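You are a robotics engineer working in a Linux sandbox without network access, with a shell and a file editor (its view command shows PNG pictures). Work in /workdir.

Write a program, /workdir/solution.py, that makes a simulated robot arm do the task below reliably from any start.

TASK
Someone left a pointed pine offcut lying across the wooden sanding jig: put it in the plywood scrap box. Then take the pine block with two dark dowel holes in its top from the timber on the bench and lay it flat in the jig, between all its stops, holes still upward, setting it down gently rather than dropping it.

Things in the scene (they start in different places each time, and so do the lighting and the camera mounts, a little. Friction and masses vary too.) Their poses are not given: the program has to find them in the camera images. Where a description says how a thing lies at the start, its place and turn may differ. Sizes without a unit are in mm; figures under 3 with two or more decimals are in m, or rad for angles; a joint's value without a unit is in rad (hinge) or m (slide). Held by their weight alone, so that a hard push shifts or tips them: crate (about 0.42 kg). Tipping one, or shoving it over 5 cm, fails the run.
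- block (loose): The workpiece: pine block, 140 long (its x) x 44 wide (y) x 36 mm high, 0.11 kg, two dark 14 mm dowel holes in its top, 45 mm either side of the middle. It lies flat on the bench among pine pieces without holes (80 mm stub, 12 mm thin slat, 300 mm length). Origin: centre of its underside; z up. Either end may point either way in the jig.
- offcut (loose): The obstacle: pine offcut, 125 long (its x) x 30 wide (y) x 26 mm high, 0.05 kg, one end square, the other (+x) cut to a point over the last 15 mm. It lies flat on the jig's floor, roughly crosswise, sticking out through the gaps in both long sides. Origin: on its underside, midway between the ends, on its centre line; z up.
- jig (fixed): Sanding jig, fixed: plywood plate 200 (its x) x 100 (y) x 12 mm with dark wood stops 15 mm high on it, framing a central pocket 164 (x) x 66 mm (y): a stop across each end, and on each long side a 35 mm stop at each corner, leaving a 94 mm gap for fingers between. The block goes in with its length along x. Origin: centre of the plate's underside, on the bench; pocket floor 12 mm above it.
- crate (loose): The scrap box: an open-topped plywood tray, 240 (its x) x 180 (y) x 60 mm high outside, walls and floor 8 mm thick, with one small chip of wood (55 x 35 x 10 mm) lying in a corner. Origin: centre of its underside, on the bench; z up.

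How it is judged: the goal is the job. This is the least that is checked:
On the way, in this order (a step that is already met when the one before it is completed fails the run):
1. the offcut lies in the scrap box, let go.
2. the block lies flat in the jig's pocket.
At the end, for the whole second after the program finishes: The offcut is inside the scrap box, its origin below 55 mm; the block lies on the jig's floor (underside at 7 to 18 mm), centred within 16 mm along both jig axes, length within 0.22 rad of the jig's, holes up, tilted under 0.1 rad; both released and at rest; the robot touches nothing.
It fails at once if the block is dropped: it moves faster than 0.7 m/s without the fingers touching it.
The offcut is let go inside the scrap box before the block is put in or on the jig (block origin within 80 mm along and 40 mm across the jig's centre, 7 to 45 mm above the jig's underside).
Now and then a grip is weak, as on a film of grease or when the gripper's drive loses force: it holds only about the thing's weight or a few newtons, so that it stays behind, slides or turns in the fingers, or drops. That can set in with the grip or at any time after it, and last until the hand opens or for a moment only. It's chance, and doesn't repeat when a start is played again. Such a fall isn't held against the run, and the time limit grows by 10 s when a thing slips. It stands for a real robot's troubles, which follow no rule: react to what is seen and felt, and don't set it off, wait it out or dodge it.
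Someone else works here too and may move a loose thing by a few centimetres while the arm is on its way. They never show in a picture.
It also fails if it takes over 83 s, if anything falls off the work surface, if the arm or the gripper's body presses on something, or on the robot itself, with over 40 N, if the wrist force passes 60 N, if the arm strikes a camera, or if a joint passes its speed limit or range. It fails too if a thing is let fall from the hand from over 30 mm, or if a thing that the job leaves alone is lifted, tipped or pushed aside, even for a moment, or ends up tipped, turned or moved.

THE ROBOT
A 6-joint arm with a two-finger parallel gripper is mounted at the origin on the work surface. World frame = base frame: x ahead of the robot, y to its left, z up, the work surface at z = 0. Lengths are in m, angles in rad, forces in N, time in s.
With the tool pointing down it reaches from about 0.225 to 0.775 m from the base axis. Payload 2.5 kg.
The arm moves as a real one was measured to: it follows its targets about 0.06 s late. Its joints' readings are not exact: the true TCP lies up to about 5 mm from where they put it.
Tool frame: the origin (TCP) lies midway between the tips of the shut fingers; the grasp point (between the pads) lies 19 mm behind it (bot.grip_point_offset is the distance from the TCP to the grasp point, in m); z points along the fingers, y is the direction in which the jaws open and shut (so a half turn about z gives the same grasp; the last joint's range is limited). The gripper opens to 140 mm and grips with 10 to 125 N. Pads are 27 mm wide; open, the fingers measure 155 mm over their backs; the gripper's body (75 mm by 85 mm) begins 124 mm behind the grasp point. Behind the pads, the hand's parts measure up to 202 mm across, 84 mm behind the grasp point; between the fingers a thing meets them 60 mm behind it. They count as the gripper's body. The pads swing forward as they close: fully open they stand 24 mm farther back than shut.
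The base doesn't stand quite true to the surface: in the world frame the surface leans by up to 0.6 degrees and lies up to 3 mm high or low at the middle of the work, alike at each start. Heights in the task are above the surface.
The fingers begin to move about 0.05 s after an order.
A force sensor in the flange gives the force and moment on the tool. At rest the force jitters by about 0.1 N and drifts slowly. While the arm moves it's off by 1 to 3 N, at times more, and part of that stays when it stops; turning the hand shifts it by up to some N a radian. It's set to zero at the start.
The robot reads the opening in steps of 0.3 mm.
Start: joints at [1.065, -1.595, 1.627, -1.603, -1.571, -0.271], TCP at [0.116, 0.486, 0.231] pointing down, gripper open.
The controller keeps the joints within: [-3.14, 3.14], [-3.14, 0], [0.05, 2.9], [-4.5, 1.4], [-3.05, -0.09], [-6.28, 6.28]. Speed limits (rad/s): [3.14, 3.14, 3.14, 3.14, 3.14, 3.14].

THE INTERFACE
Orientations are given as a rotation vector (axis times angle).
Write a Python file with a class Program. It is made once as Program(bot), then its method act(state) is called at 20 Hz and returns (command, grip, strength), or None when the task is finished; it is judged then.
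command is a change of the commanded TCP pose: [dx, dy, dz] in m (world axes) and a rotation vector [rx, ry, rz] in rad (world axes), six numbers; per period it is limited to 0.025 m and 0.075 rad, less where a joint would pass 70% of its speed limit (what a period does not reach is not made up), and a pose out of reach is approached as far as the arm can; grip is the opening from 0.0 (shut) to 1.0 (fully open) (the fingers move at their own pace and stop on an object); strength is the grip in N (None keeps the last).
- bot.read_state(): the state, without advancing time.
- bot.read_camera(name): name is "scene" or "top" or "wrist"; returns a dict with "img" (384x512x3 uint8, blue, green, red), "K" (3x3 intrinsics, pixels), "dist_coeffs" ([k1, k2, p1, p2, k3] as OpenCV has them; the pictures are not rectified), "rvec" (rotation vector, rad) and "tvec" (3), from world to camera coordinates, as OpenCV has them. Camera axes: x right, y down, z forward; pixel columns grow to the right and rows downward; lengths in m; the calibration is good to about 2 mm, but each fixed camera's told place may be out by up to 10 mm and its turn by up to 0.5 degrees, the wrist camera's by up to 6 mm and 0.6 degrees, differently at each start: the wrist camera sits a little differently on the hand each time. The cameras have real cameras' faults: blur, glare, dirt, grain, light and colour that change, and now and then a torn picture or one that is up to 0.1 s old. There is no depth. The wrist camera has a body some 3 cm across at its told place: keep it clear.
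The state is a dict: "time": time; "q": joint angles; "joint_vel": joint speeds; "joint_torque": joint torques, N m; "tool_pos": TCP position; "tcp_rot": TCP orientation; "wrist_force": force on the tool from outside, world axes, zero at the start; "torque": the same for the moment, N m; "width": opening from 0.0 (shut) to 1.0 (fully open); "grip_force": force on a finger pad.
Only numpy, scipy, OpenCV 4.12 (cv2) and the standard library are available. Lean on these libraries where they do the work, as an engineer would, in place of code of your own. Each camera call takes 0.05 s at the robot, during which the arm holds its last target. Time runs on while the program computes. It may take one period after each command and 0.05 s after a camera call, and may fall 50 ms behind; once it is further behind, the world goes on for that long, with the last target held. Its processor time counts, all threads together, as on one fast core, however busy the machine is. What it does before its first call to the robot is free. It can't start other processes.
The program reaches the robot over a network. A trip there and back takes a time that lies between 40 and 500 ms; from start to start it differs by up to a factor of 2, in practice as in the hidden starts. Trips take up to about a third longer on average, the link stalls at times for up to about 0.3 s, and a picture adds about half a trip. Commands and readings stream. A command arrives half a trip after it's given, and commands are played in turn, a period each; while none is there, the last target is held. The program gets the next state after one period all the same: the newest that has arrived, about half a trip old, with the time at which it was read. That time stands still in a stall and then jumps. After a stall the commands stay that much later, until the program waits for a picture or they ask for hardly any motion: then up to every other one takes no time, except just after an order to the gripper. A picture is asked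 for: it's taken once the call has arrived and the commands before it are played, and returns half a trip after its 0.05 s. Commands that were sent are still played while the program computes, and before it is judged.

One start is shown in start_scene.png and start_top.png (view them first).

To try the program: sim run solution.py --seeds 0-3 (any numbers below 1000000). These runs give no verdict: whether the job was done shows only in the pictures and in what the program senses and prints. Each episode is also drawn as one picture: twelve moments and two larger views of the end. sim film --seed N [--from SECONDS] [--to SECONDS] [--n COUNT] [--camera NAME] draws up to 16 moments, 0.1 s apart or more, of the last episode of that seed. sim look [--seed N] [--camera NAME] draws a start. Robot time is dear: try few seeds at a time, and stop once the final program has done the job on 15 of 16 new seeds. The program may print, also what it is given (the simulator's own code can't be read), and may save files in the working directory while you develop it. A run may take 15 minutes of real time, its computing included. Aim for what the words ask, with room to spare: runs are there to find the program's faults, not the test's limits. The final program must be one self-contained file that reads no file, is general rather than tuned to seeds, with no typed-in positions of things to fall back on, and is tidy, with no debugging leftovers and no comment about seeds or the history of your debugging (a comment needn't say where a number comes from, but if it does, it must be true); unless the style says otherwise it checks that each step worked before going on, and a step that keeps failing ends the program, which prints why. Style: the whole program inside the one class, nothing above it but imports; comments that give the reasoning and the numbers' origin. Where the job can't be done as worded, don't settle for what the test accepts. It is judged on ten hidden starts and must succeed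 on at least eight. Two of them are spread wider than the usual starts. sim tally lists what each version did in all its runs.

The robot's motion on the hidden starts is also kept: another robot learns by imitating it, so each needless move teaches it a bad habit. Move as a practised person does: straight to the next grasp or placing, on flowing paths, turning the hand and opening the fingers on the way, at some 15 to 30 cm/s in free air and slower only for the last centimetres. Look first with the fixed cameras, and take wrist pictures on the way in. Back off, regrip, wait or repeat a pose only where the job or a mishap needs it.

View /workdir/start_scene.png

View /workdir/start_top.png

```bash
cd /workdir; ls -la; sim --help; sim run --help; sim look --help; sim film --help; nproc; python3 -c "import cv2,scipy,numpy;print(cv2.__version__,scipy.__version__,numpy.__version__)"
```

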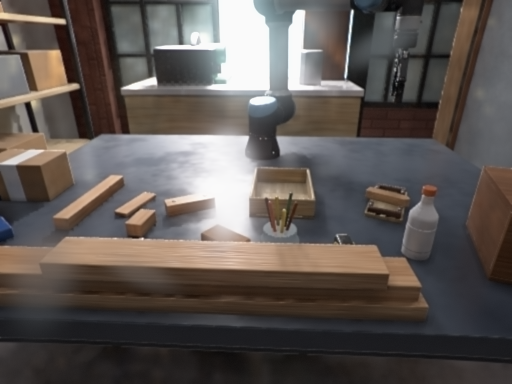

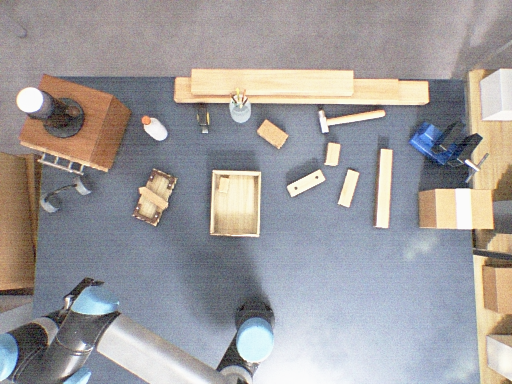

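```text
total 584
drwxr-xr-x  3 agent agent   4096 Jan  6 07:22 .
drwxr-xr-x 23 root  root    4096 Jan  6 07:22 ..
drwxr-xr-x  2 agent agent   4096 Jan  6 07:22 pics
-rw-r--r--  1 agent agent 203474 Jan  1  1970 start_scene.png
-rw-r--r--  1 agent agent 380771 Jan  1  1970 start_top.png
usage: sim [-h] {run,look,film,tally} ...

positional arguments:
  {run,look,film,tally}

options:
  -h, --help            show this help message and exit
usage: sim run [-h] [--seeds SEEDS] [--film] program

positional arguments:
  program

options:
  -h, --help     show this help message and exit
  --seeds SEEDS
  --film
usage: sim look [-h] [--seed SEED] [--camera CAMERA]

options:
  -h, --help       show this help message and exit
  --seed SEED
  --camera CAMERA
usage: sim film [-h] [--seed SEED] [--from START] [--to STOP] [--n N]
                [--camera CAMERA]

options:
  -h, --help       show this help message and exit
  --seed SEED
  --from START
  --to STOP
  --n N
  --camera CAMERA
4
4.12.0 1.16.1 2.3.5
```

```bash
cd /workdir; for s in 1 2 3 4 5 6; do sim look --seed $s --camera top; done; sim look --seed 1 --camera wrist; ls pics
```

```text
picture: /workdir/pics/look_1.png
picture: /workdir/pics/look_2.png
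picture: /workdir/pics/look_3.png
picture: /workdir/pics/look_4.png
picture: /workdir/pics/look_5.png
picture: /workdir/pics/look_6.png
picture: /workdir/pics/look_7.png
look_1.png
look_2.png
look_3.png
look_4.png
look_5.png
look_6.png
look_7.png
```

```bash
cd /workdir; python3 -c "
import cv2,numpy as np
I=[cv2.imread(f'pics/look_{i}.png') for i in range(1,8)]
print([i.shape for i in I])
cv2.imwrite('m.png',np.vstack([np.hstack(I[0:3]),np.hstack(I[3:6])]))"
```

View /workdir/m.png

View /workdir/pics/look_7.png

```text
[(384, 512, 3), (384, 512, 3), (384, 512, 3), (384, 512, 3), (384, 512, 3), (384, 512, 3), (384, 512, 3)]
```

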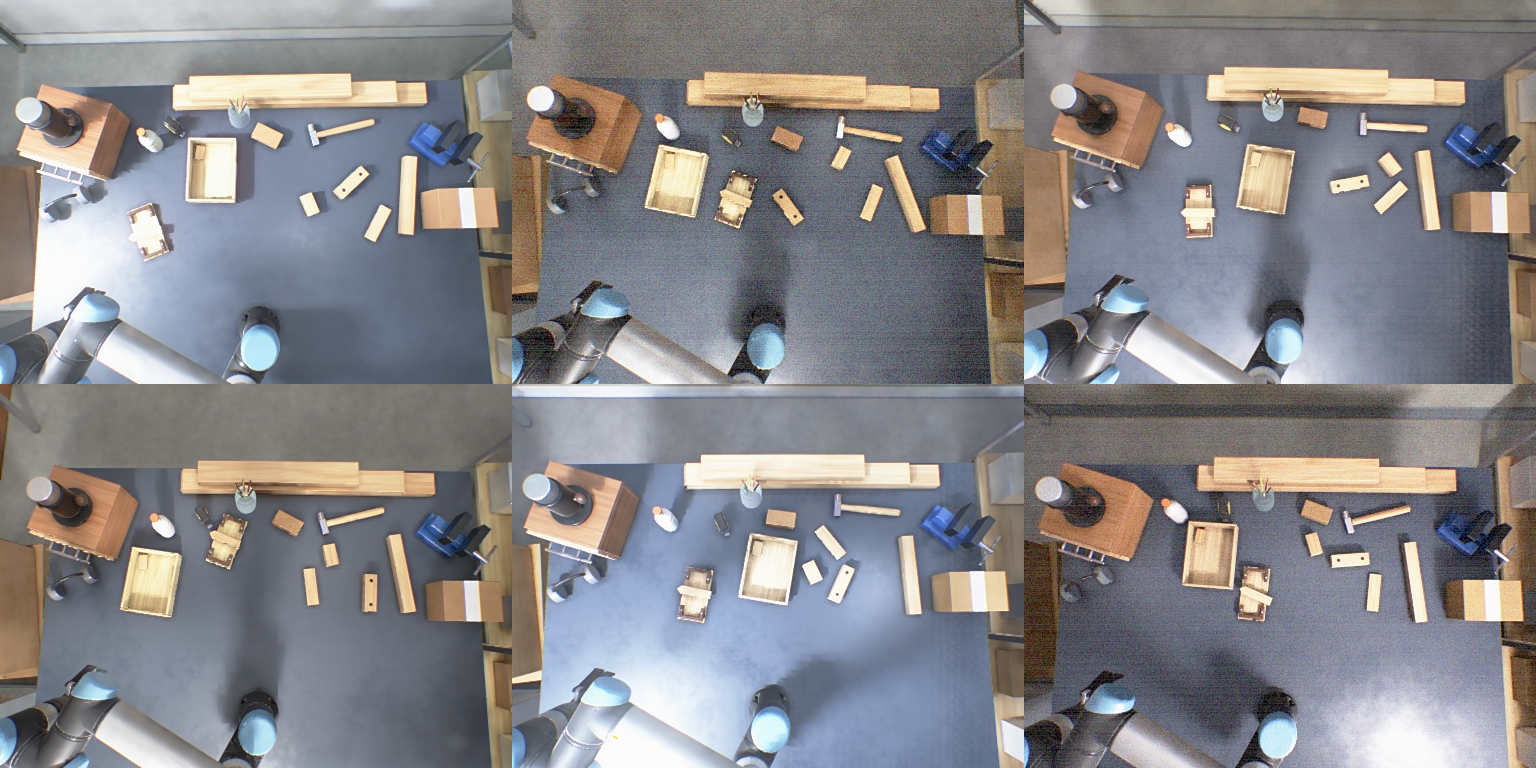

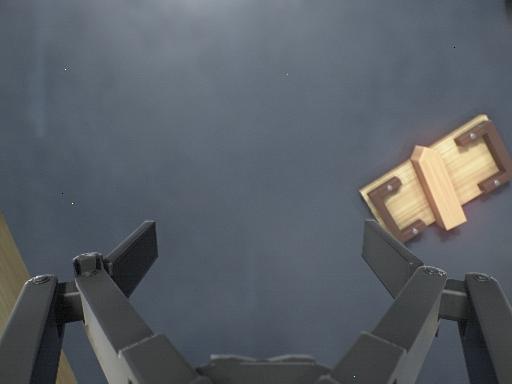

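```bash
cd /workdir; mkdir -p data; cat > probe.py <<'E'
import numpy as np, pickle, time, os
class Program:
    def __init__(s,bot):
        s.bot=bot
    def act(s,st):
        b=s.bot; d={'st':st}
        print([a for a in dir(b) if not a.startswith('_')], b.grip_point_offset)
        for k,n in enumerate(['top','top','scene','wrist']):
            d[n+str(k)]=b.read_camera(n); print(n,b.read_state()['time'])
        pickle.dump(d,open('data/p_%d.pkl'%time.time_ns(),'wb'))
        return None
E
time sim run probe.py --seeds 0-11; ls data; python3 -c "
import pickle,glob,numpy as np,cv2
np.set_printoptions(precision=4,suppress=True)
for f in sorted(glob.glob('data/p_*'))[:3]:
  d=pickle.load(open(f,'rb'));print(d['st'])
  for k in ['top0','scene2','wrist3']:
    c=d[k];R=cv2.Rodrigues(np.array(c['rvec']))[0];print(k,c.keys(),c['K'],c['dist_coeffs'],-R.T@c['tvec'],R)
"
```

```text
seed 0: ran (1.85 s)
  peaks (forces smoothed over 0.04 s; joint_speed as a share of its limit): {'wrist_N': 0.02, 'joint_speed': 0.0}
  printed:
    ['MotionError', 'grip_point_offset', 'read_camera', 'read_state'] 0.0188
    top 0.1167
    top 0.25
    scene 0.3917
    wrist 0.525
seed 1: ran (1.75 s)
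  peaks (forces smoothed over 0.04 s; joint_speed as a share of its limit): {'wrist_N': 0.02, 'joint_speed': 0.0}
  printed:
    ['MotionError', 'grip_point_offset', 'read_camera', 'read_state'] 0.0188
    top 0.1
    top 0.2083
    scene 0.325
    wrist 0.4333
seed 2: ran (1.88 s)
  peaks (forces smoothed over 0.04 s; joint_speed as a share of its limit): {'wrist_N': 0.02, 'joint_speed': 0.0}
  printed:
    ['MotionError', 'grip_point_offset', 'read_camera', 'read_state'] 0.0188
    top 0.1083
    top 0.2583
    scene 0.4083
    wrist 0.55
seed 3: ran (1.92 s)
  peaks (forces smoothed over 0.04 s; joint_speed as a share of its limit): {'wrist_N': 0.02, 'joint_speed': 0.0}
  printed:
    ['MotionError', 'grip_point_offset', 'read_camera', 'read_state'] 0.0188
    top 0.125
    top 0.275
    scene 0.4333
    wrist 0.5833
seed 4: ran (1.9 s)
  peaks (forces smoothed over 0.04 s; joint_speed as a share of its limit): {'wrist_N': 0.02, 'joint_speed': 0.0}
  printed:
    ['MotionError', 'grip_point_offset', 'read_camera', 'read_state'] 0.0188
    top 0.1167
    top 0.2667
    scene 0.4167
    wrist 0.5667
seed 5: ran (1.76 s)
  peaks (forces smoothed over 0.04 s; joint_speed as a share of its limit): {'wrist_N': 0.02, 'joint_speed': 0.0}
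  printed:
    ['MotionError', 'grip_point_offset', 'read_camera', 'read_state'] 0.0188
    top 0.1
    top 0.2083
    scene 0.325
    wrist 0.4417
seed 6: ran (1.84 s)
  peaks (forces smoothed over 0.04 s; joint_speed as a share of its limit): {'wrist_N': 0.02, 'joint_speed': 0.0}
  printed:
    ['MotionError', 'grip_point_offset', 'read_camera', 'read_state'] 0.0188
    top 0.1083
    top 0.25
    scene 0.3833
    wrist 0.5167
seed 7: ran (1.8 s)
  peaks (forces smoothed over 0.04 s; joint_speed as a share of its limit): {'wrist_N': 0.02, 'joint_speed': 0.0}
  printed:
    ['MotionError', 'grip_point_offset', 'read_camera', 'read_state'] 0.0188
    top 0.1
    top 0.225
    scene 0.35
    wrist 0.475
seed 8: ran (1.91 s)
  peaks (forces smoothed over 0.04 s; joint_speed as a share of its limit): {'wrist_N': 0.02, 'joint_speed': 0.0}
  printed:
    ['MotionError', 'grip_point_offset', 'read_camera', 'read_state'] 0.0188
    top 0.1167
    top 0.2667
    scene 0.425
    wrist 0.575
seed 9: ran (1.74 s)
  peaks (forces smoothed over 0.04 s; joint_speed as a share of its limit): {'wrist_N': 0.02, 'joint_speed': 0.0}
  printed:
    ['MotionError', 'grip_point_offset', 'read_camera', 'read_state'] 0.0188
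    top 0.0917
    top 0.2083
    scene 0.3167
    wrist 0.425
seed 10: ran (1.83 s)
  peaks (forces smoothed over 0.04 s; joint_speed as a share of its limit): {'wrist_N': 0.02, 'joint_speed': 0.0}
  printed:
    ['MotionError', 'grip_point_offset', 'read_camera', 'read_state'] 0.0188
    top 0.1083
    top 0.2417
    scene 0.375
    wrist 0.5083
seed 11: ran (1.76 s)
  peaks (forces smoothed over 0.04 s; joint_speed as a share of its limit): {'wrist_N': 0.02, 'joint_speed': 0.0}
  printed:
    ['MotionError', 'grip_point_offset', 'read_camera', 'read_state'] 0.0188
    top 0.1
    top 0.2083
    scene 0.325
    wrist 0.4417
12 run
p_1799220264481119728.pkl
p_1799220264622299853.pkl
p_1799220264977053613.pkl
p_1799220267068858919.pkl
p_1799220273293264600.pkl
p_1799220273323015871.pkl
p_1799220273334251656.pkl
p_1799220278157384522.pkl
p_1799220284557739692.pkl
p_1799220284569298027.pkl
p_1799220284583893287.pkl
p_1799220288610069216.pkl
{'time': 0.0, 'q': array([ 1.0647, -1.5945,  1.6272, -1.6035, -1.5708, -0.2713]), 'joint_vel': array([-0.001 ,  0.001 , -0.0033,  0.0002,  0.0038,  0.0031]), 'joint_torque': array([  0.0067, -22.491 , -23.6771,  -2.6811,   0.0604,   0.0444]), 'tool_pos': array([0.1163, 0.4863, 0.2312]), 'tcp_rot': array([2.4663, 1.946 , 0.    ]), 'wrist_force': array([0., 0., 0.]), 'torque': array([0.0092, 0.0062, 0.0035]), 'grip_force': 0.0, 'width': 1.0001}
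top0 dict_keys(['img', 'K', 'dist_coeffs', 'rvec', 'tvec']) [[312.088   0.    254.596]
 [  0.    311.704 193.084]
 [  0.      0.      1.   ]] [-0.0535  0.0622  0.      0.0009 -0.0204] [0.3558 0.0199 1.1957] [[-0.0199 -0.9998 -0.0016]
 [-0.9933  0.02   -0.1137]
 [ 0.1137 -0.0006 -0.9935]]
scene2 dict_keys(['img', 'K', 'dist_coeffs', 'rvec', 'tvec']) [[340.928   0.    255.5  ]
 [  0.    340.928 191.5  ]
 [  0.      0.      1.   ]] [-0.05  0.06  0.    0.    0.  ] [1.3942 0.0397 0.4223] [[-0.022   0.9997  0.0065]
 [ 0.3992  0.0147 -0.9168]
 [-0.9166 -0.0176 -0.3994]]
wrist3 dict_keys(['img', 'K', 'dist_coeffs', 'rvec', 'tvec']) [[313.088   0.    258.084]
 [  0.    312.728 191.612]
 [  0.      0.      1.   ]] [-0.0546  0.0603  0.0001  0.0009 -0.0196] [0.129  0.5631 0.4548] [[ 0.9726 -0.2324 -0.0008]
 [-0.2259 -0.9464  0.2308]
 [-0.0543 -0.2243 -0.973 ]]
{'time': 0.0, 'q': array([ 1.0647, -1.5945,  1.6272, -1.6035, -1.5708, -0.2713]), 'joint_vel': array([-0.0021,  0.0022,  0.0003,  0.0024, -0.001 , -0.002 ]), 'joint_torque': array([ -0.0432, -22.6034, -23.7132,  -2.6358,   0.0347,  -0.0067]), 'tool_pos': array([0.1163, 0.4863, 0.2312]), 'tcp_rot': array([-2.4663, -1.9459, -0.    ]), 'wrist_force': array([0., 0., 0.]), 'torque': array([-0.0073,  0.0011,  0.0055]), 'grip_force': 0.0, 'width': 1.0001}
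top0 dict_keys(['img', 'K', 'dist_coeffs', 'rvec', 'tvec']) [[312.088   0.    254.596]
 [  0.    311.704 193.084]
 [  0.      0.      1.   ]] [-0.0535  0.0622  0.      0.0009 -0.0204] [0.3833 0.0184 1.2055] [[ 0.0235 -0.9997 -0.002 ]
 [-0.9966 -0.0233 -0.0788]
 [ 0.0788  0.0039 -0.9969]]
scene2 dict_keys(['img', 'K', 'dist_coeffs', 'rvec', 'tvec']) [[340.928   0.    255.5  ]
 [  0.    340.928 191.5  ]
 [  0.      0.      1.   ]] [-0.05  0.06  0.    0.    0.  ] [1.4083 0.0549 0.4478] [[-0.0524  0.9986 -0.0122]
 [ 0.4202  0.011  -0.9073]
 [-0.9059 -0.0527 -0.4202]]
wrist3 dict_keys(['img', 'K', 'dist_coeffs', 'rvec', 'tvec']) [[313.088   0.    258.084]
 [  0.    312.728 191.612]
 [  0.      0.      1.   ]] [-0.0546  0.0603  0.0001  0.0009 -0.0196] [0.129  0.5631 0.4548] [[ 0.9726 -0.2324 -0.0008]
 [-0.2259 -0.9464  0.2308]
 [-0.0543 -0.2243 -0.973 ]]
{'time': 0.0, 'q': array([ 1.0647, -1.5945,  1.6272, -1.6035, -1.5708, -0.2713]), 'joint_vel': array([-0.0015, -0.0014,  0.0022,  0.0017,  0.002 , -0.0029]), 'joint_torque': array([ -0.0034, -22.5329, -23.7025,  -2.6891,   0.0122,  -0.0342]), 'tool_pos': array([0.1163, 0.4863, 0.2312]), 'tcp_rot': array([2.4663, 1.946 , 0.    ]), 'wrist_force': array([0., 0., 0.]), 'torque': array([-0.0001,  0.0013,  0.001 ]), 'grip_force': 0.0, 'width': 1.0001}
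top0 dict_keys(['img', 'K', 'dist_coeffs', 'rvec', 'tvec']) [[312.088   0.    254.596]
 [  0.    311.704 193.084]
 [  0.      0.      1.   ]] [-0.0535  0.0622  0.      0.0009 -0.0204] [0.3707 0.035  1.2054] [[ 0.0139 -0.9995  0.0293]
 [-0.9937 -0.0171 -0.1103]
 [ 0.1108 -0.0276 -0.9935]]
scene2 dict_keys(['img', 'K', 'dist_coeffs', 'rvec', 'tvec']) [[340.928   0.    255.5  ]
 [  0.    340.928 191.5  ]
 [  0.      0.      1.   ]] [-0.05  0.06  0.    0.    0.  ] [1.4078 0.0694 0.4461] [[-0.0634  0.9977 -0.0224]
 [ 0.4172  0.0061 -0.9088]
 [-0.9066 -0.067  -0.4166]]
wrist3 dict_keys(['img', 'K', 'dist_coeffs', 'rvec', 'tvec']) [[313.088   0.    258.084]
 [  0.    312.728 191.612]
 [  0.      0.      1.   ]] [-0.0546  0.0603  0.0001  0.0009 -0.0196] [0.129  0.5631 0.4548] [[ 0.9726 -0.2324 -0.0008]
 [-0.2259 -0.9464  0.2308]
 [-0.0543 -0.2243 -0.973 ]]

real	0m33.029s
user	0m0.035s
sys	0m0.016s
```

```bash
cd /workdir; cat > u.py <<'E'
import pickle,glob,numpy as np,cv2
from scipy.spatial.transform import Rotation as Rot
np.set_printoptions(precision=4,suppress=True,linewidth=160)
def bev(c,z,x0=.2,x1=.85,y0=-.7,y1=.65,res=.0015):
    X,Y=np.meshgrid(np.arange(x1,x0,-res),np.arange(y1,y0,-res),indexing='ij')
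    P=np.stack([X,Y,X*0+z],-1).reshape(-1,3)
    uv=cv2.projectPoints(P,np.array(c['rvec']),np.array(c['tvec']),np.array(c['K']),np.array(c['dist_coeffs']))[0].reshape(*X.shape,2).astype('f4')
    return cv2.remap(c['img'],uv,None,cv2.INTER_CUBIC)
E
python3 -c "
from u import *
D=[pickle.load(open(f,'rb')) for f in sorted(glob.glob('data/p_*'))]
I=[bev(d['top0'],.02) for d in D]
cv2.imwrite('m.png',np.vstack([np.hstack(I[i:i+2]) for i in (0,2,4)]))
cv2.imwrite('m2.png',np.vstack([np.hstack(I[i:i+2]) for i in (6,8,10)]))
I=[d['wrist3']['img'] for d in D]
cv2.imwrite('m3.png',np.vstack([np.hstack(I[i:i+4]) for i in (0,4,8)]))
d=D[0];c=d['wrist3'];R=cv2.Rodrigues(np.array(c['rvec']))[0];T=Rot.from_rotvec(d['st']['tcp_rot']).as_matrix()
print(T,T.T@(-R.T@c['tvec']-d['st']['tool_pos']),T.T@R.T)
"
```

View /workdir/m.png

View /workdir/m2.png

View /workdir/m3.png

```text
[[ 0.2326  0.9726  0.    ]
 [ 0.9726 -0.2326  0.    ]
 [ 0.      0.     -1.    ]] [ 0.0777 -0.0055 -0.2236] [[ 0.0003 -0.973  -0.2308]
 [ 1.      0.0005 -0.0007]
 [ 0.0008 -0.2308  0.973 ]]
```

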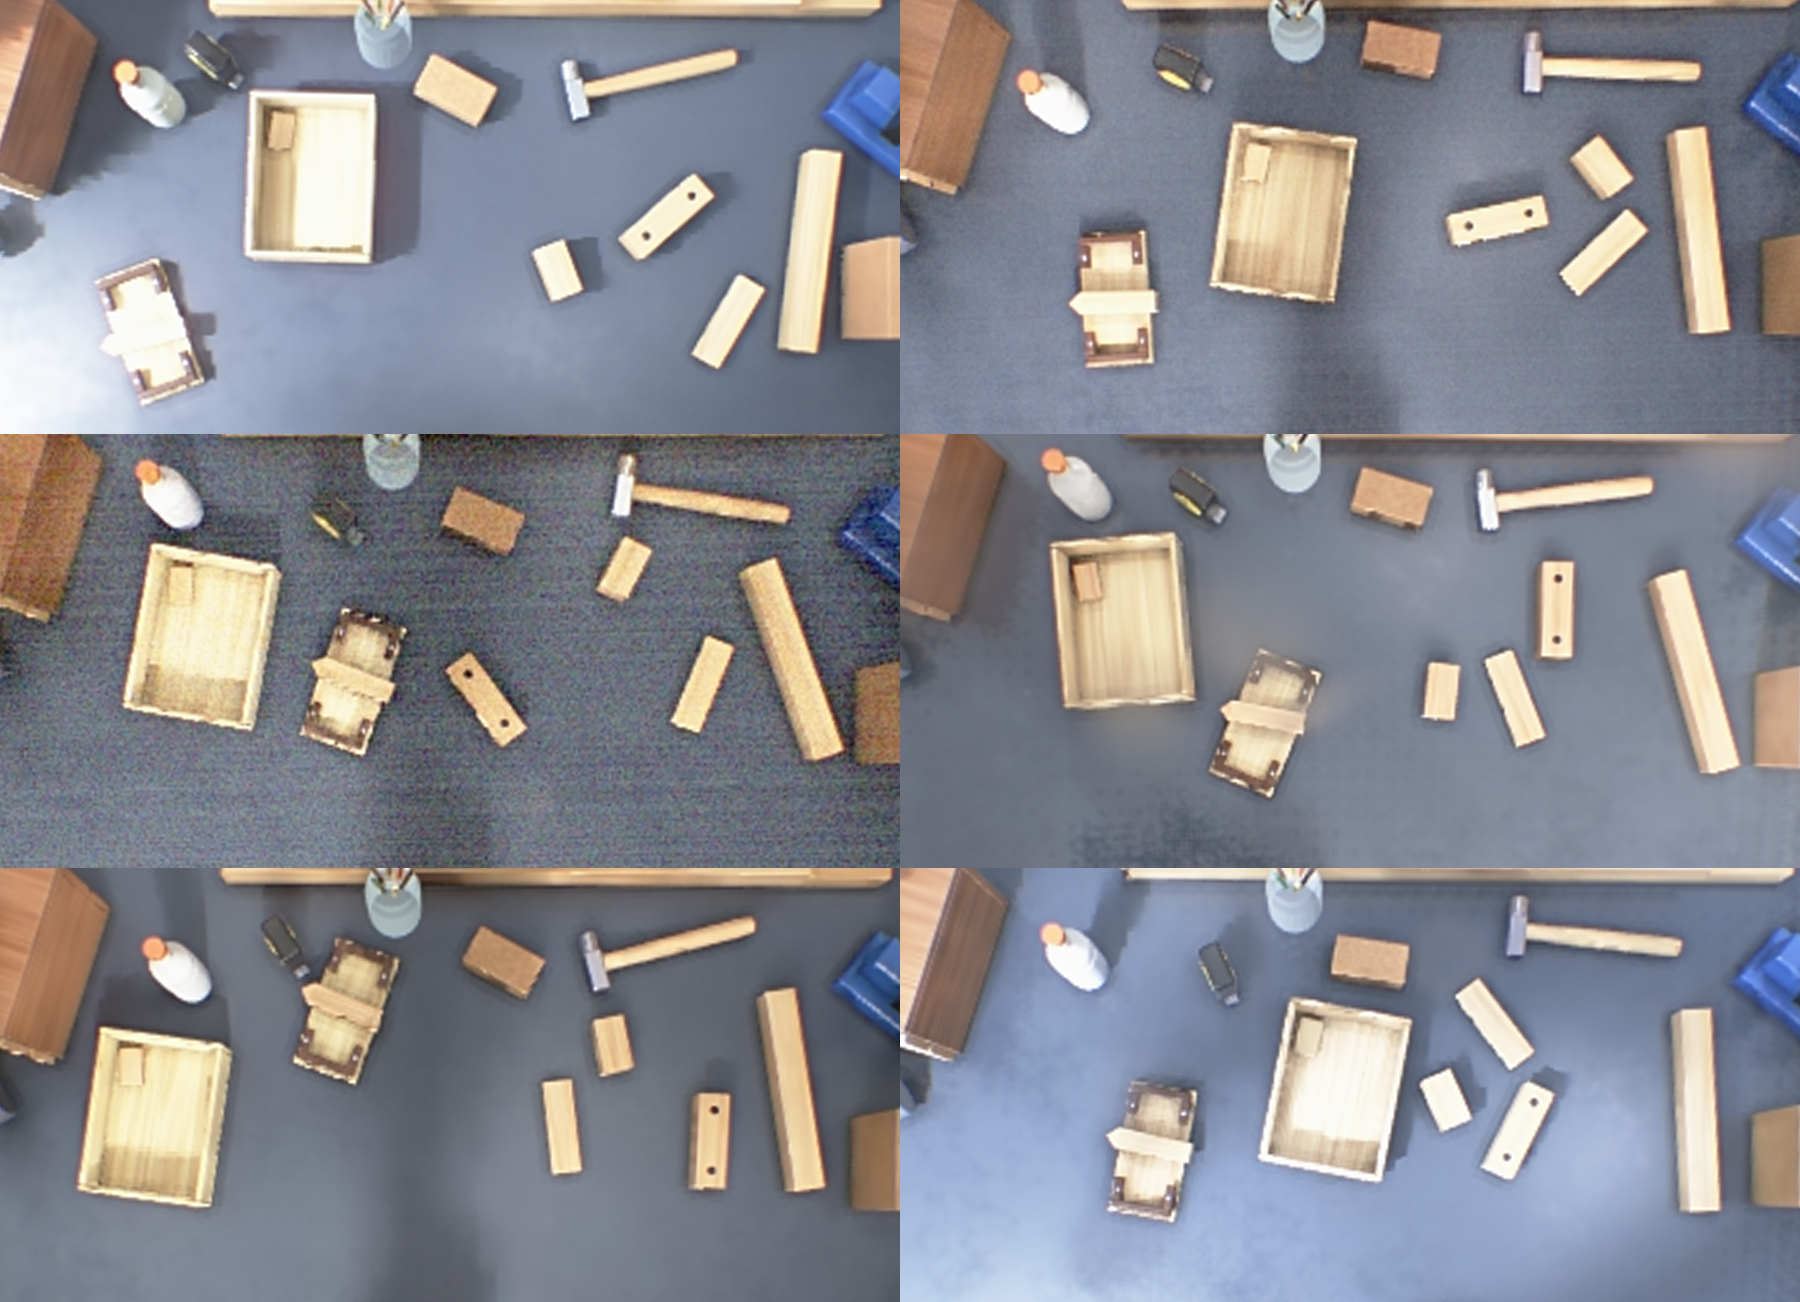

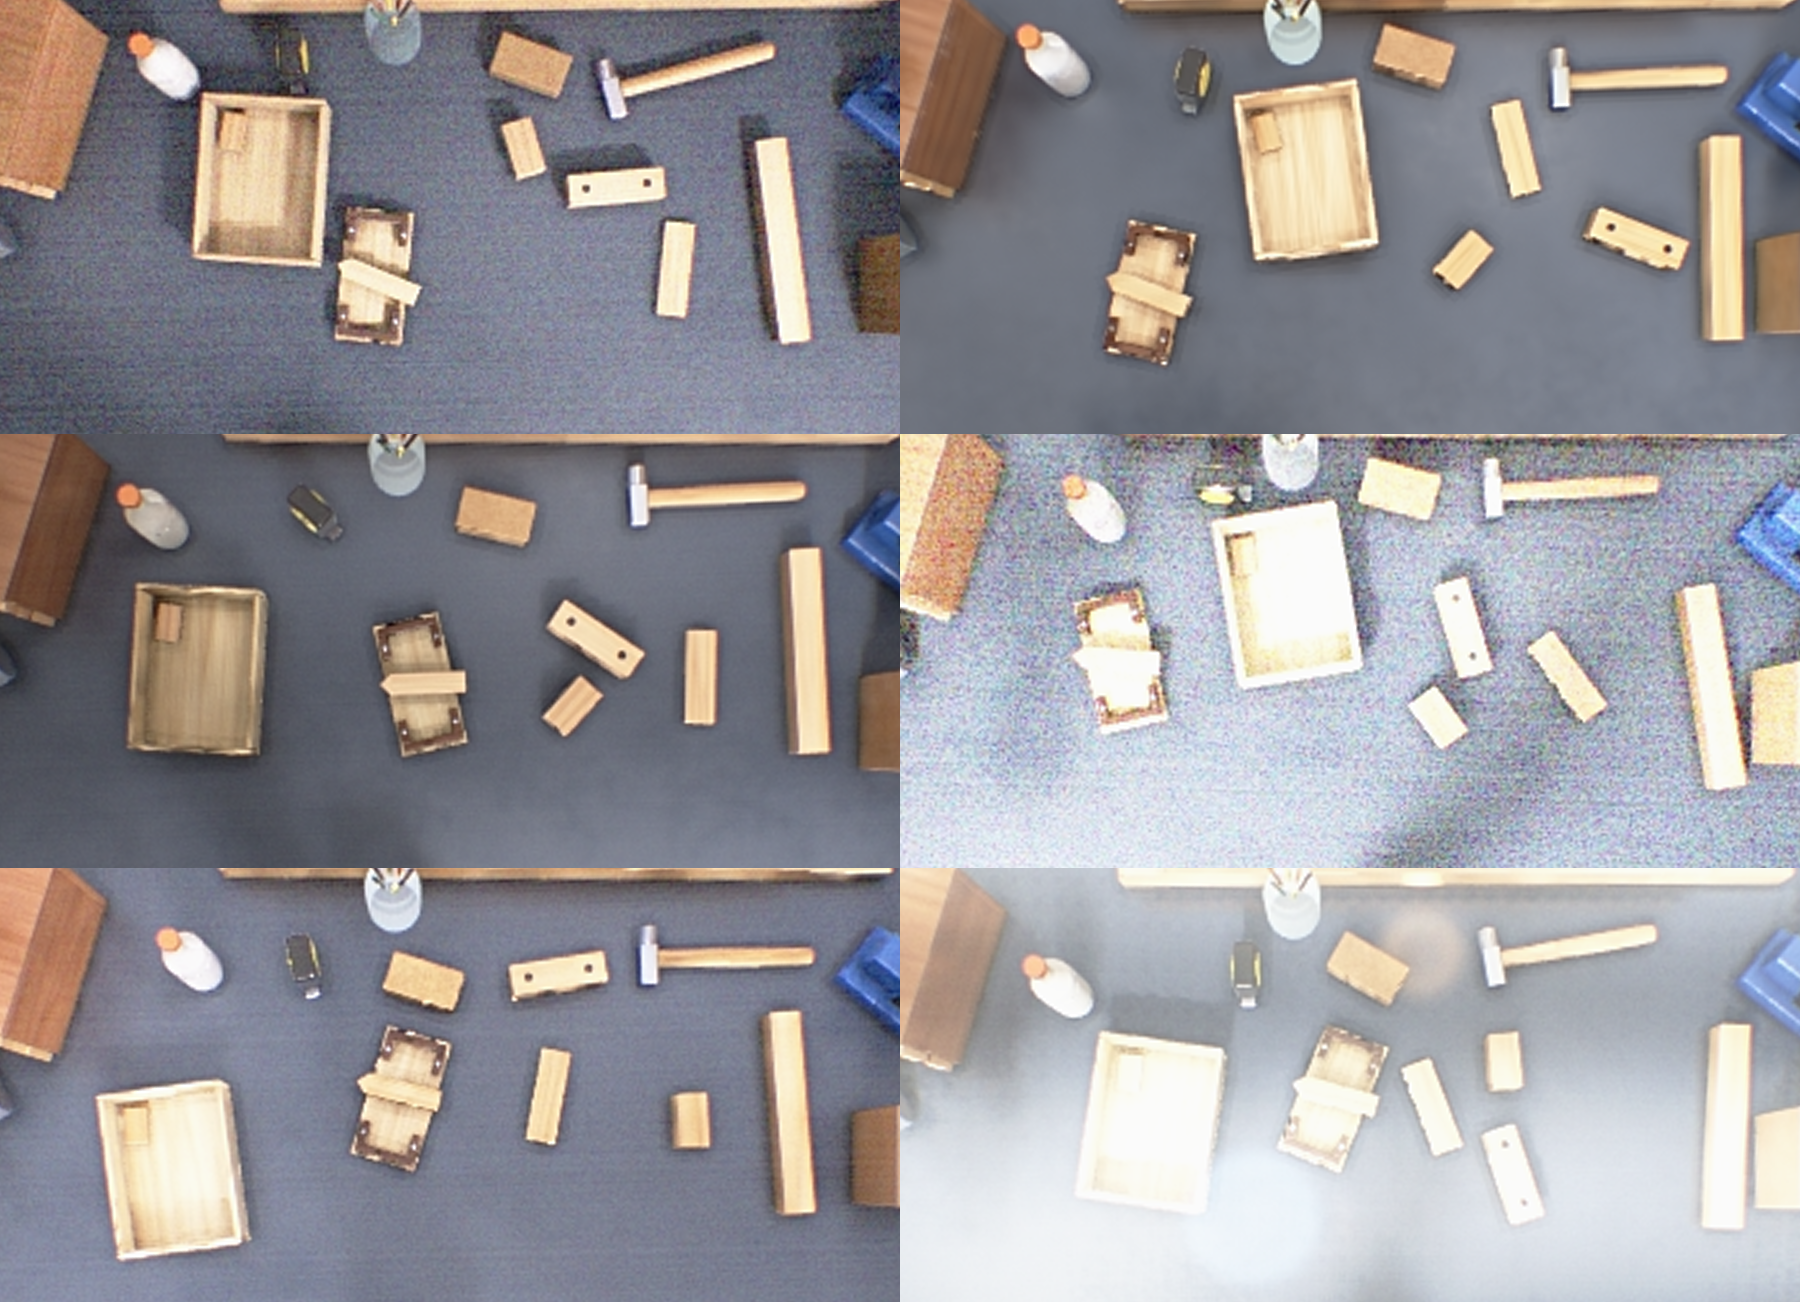

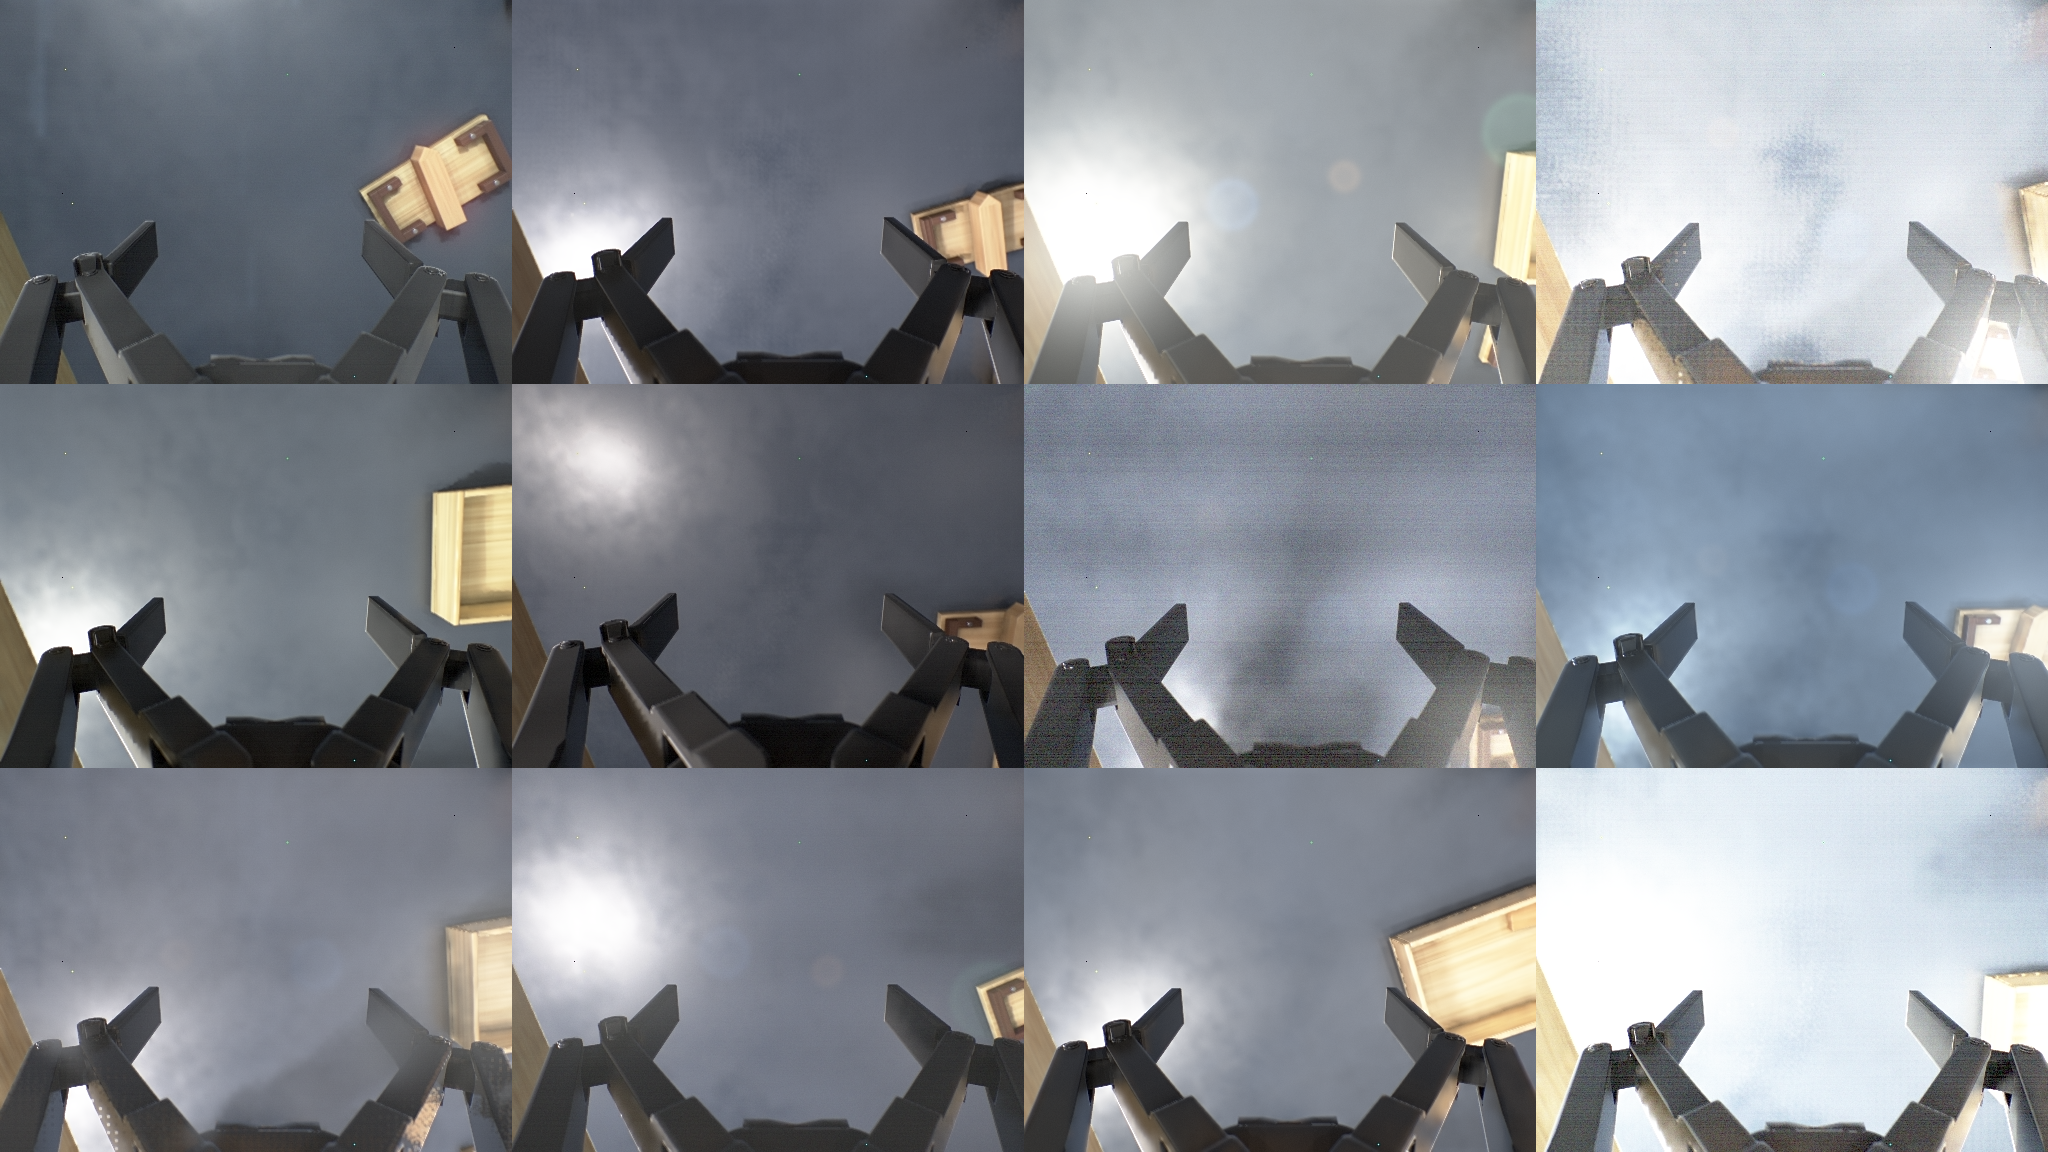

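```bash
cd /workdir; python3 -c "
from u import *
D=[pickle.load(open(f,'rb')) for f in sorted(glob.glob('data/p_*'))]
out=[]
for d in [D[i] for i in (0,1,4,6,11,3)]:
  c=d['wrist3'];T=Rot.from_rotvec(d['st']['tcp_rot']).as_matrix()
  im=cv2.resize(c['img'][190:320,60:460],None,fx=2.4,fy=2.4,interpolation=cv2.INTER_CUBIC)
  P=np.array([[x,y,z] for x in (-.0135,.0135) for y in (-.07,.07,-.0775,.0775) for z in (-.024,-.089)])@T.T+d['st']['tool_pos']
  uv=cv2.projectPoints(P,c['rvec'],c['tvec'],c['K'],c['dist_coeffs'])[0][:,0]
  for p in uv: cv2.circle(im,tuple(((p-[60,190]+.5)*2.4).astype(int)),2,(0,0,255),-1)
  out.append(im)
cv2.imwrite('m.png',np.vstack([np.hstack(out[i:i+2]) for i in (0,2,4)]))
cv2.imwrite('m2.png',bev(D[0]['wrist3'],.027,.2,.5,.28,.54,.0004))
"
```

View /workdir/m.png

View /workdir/m2.png

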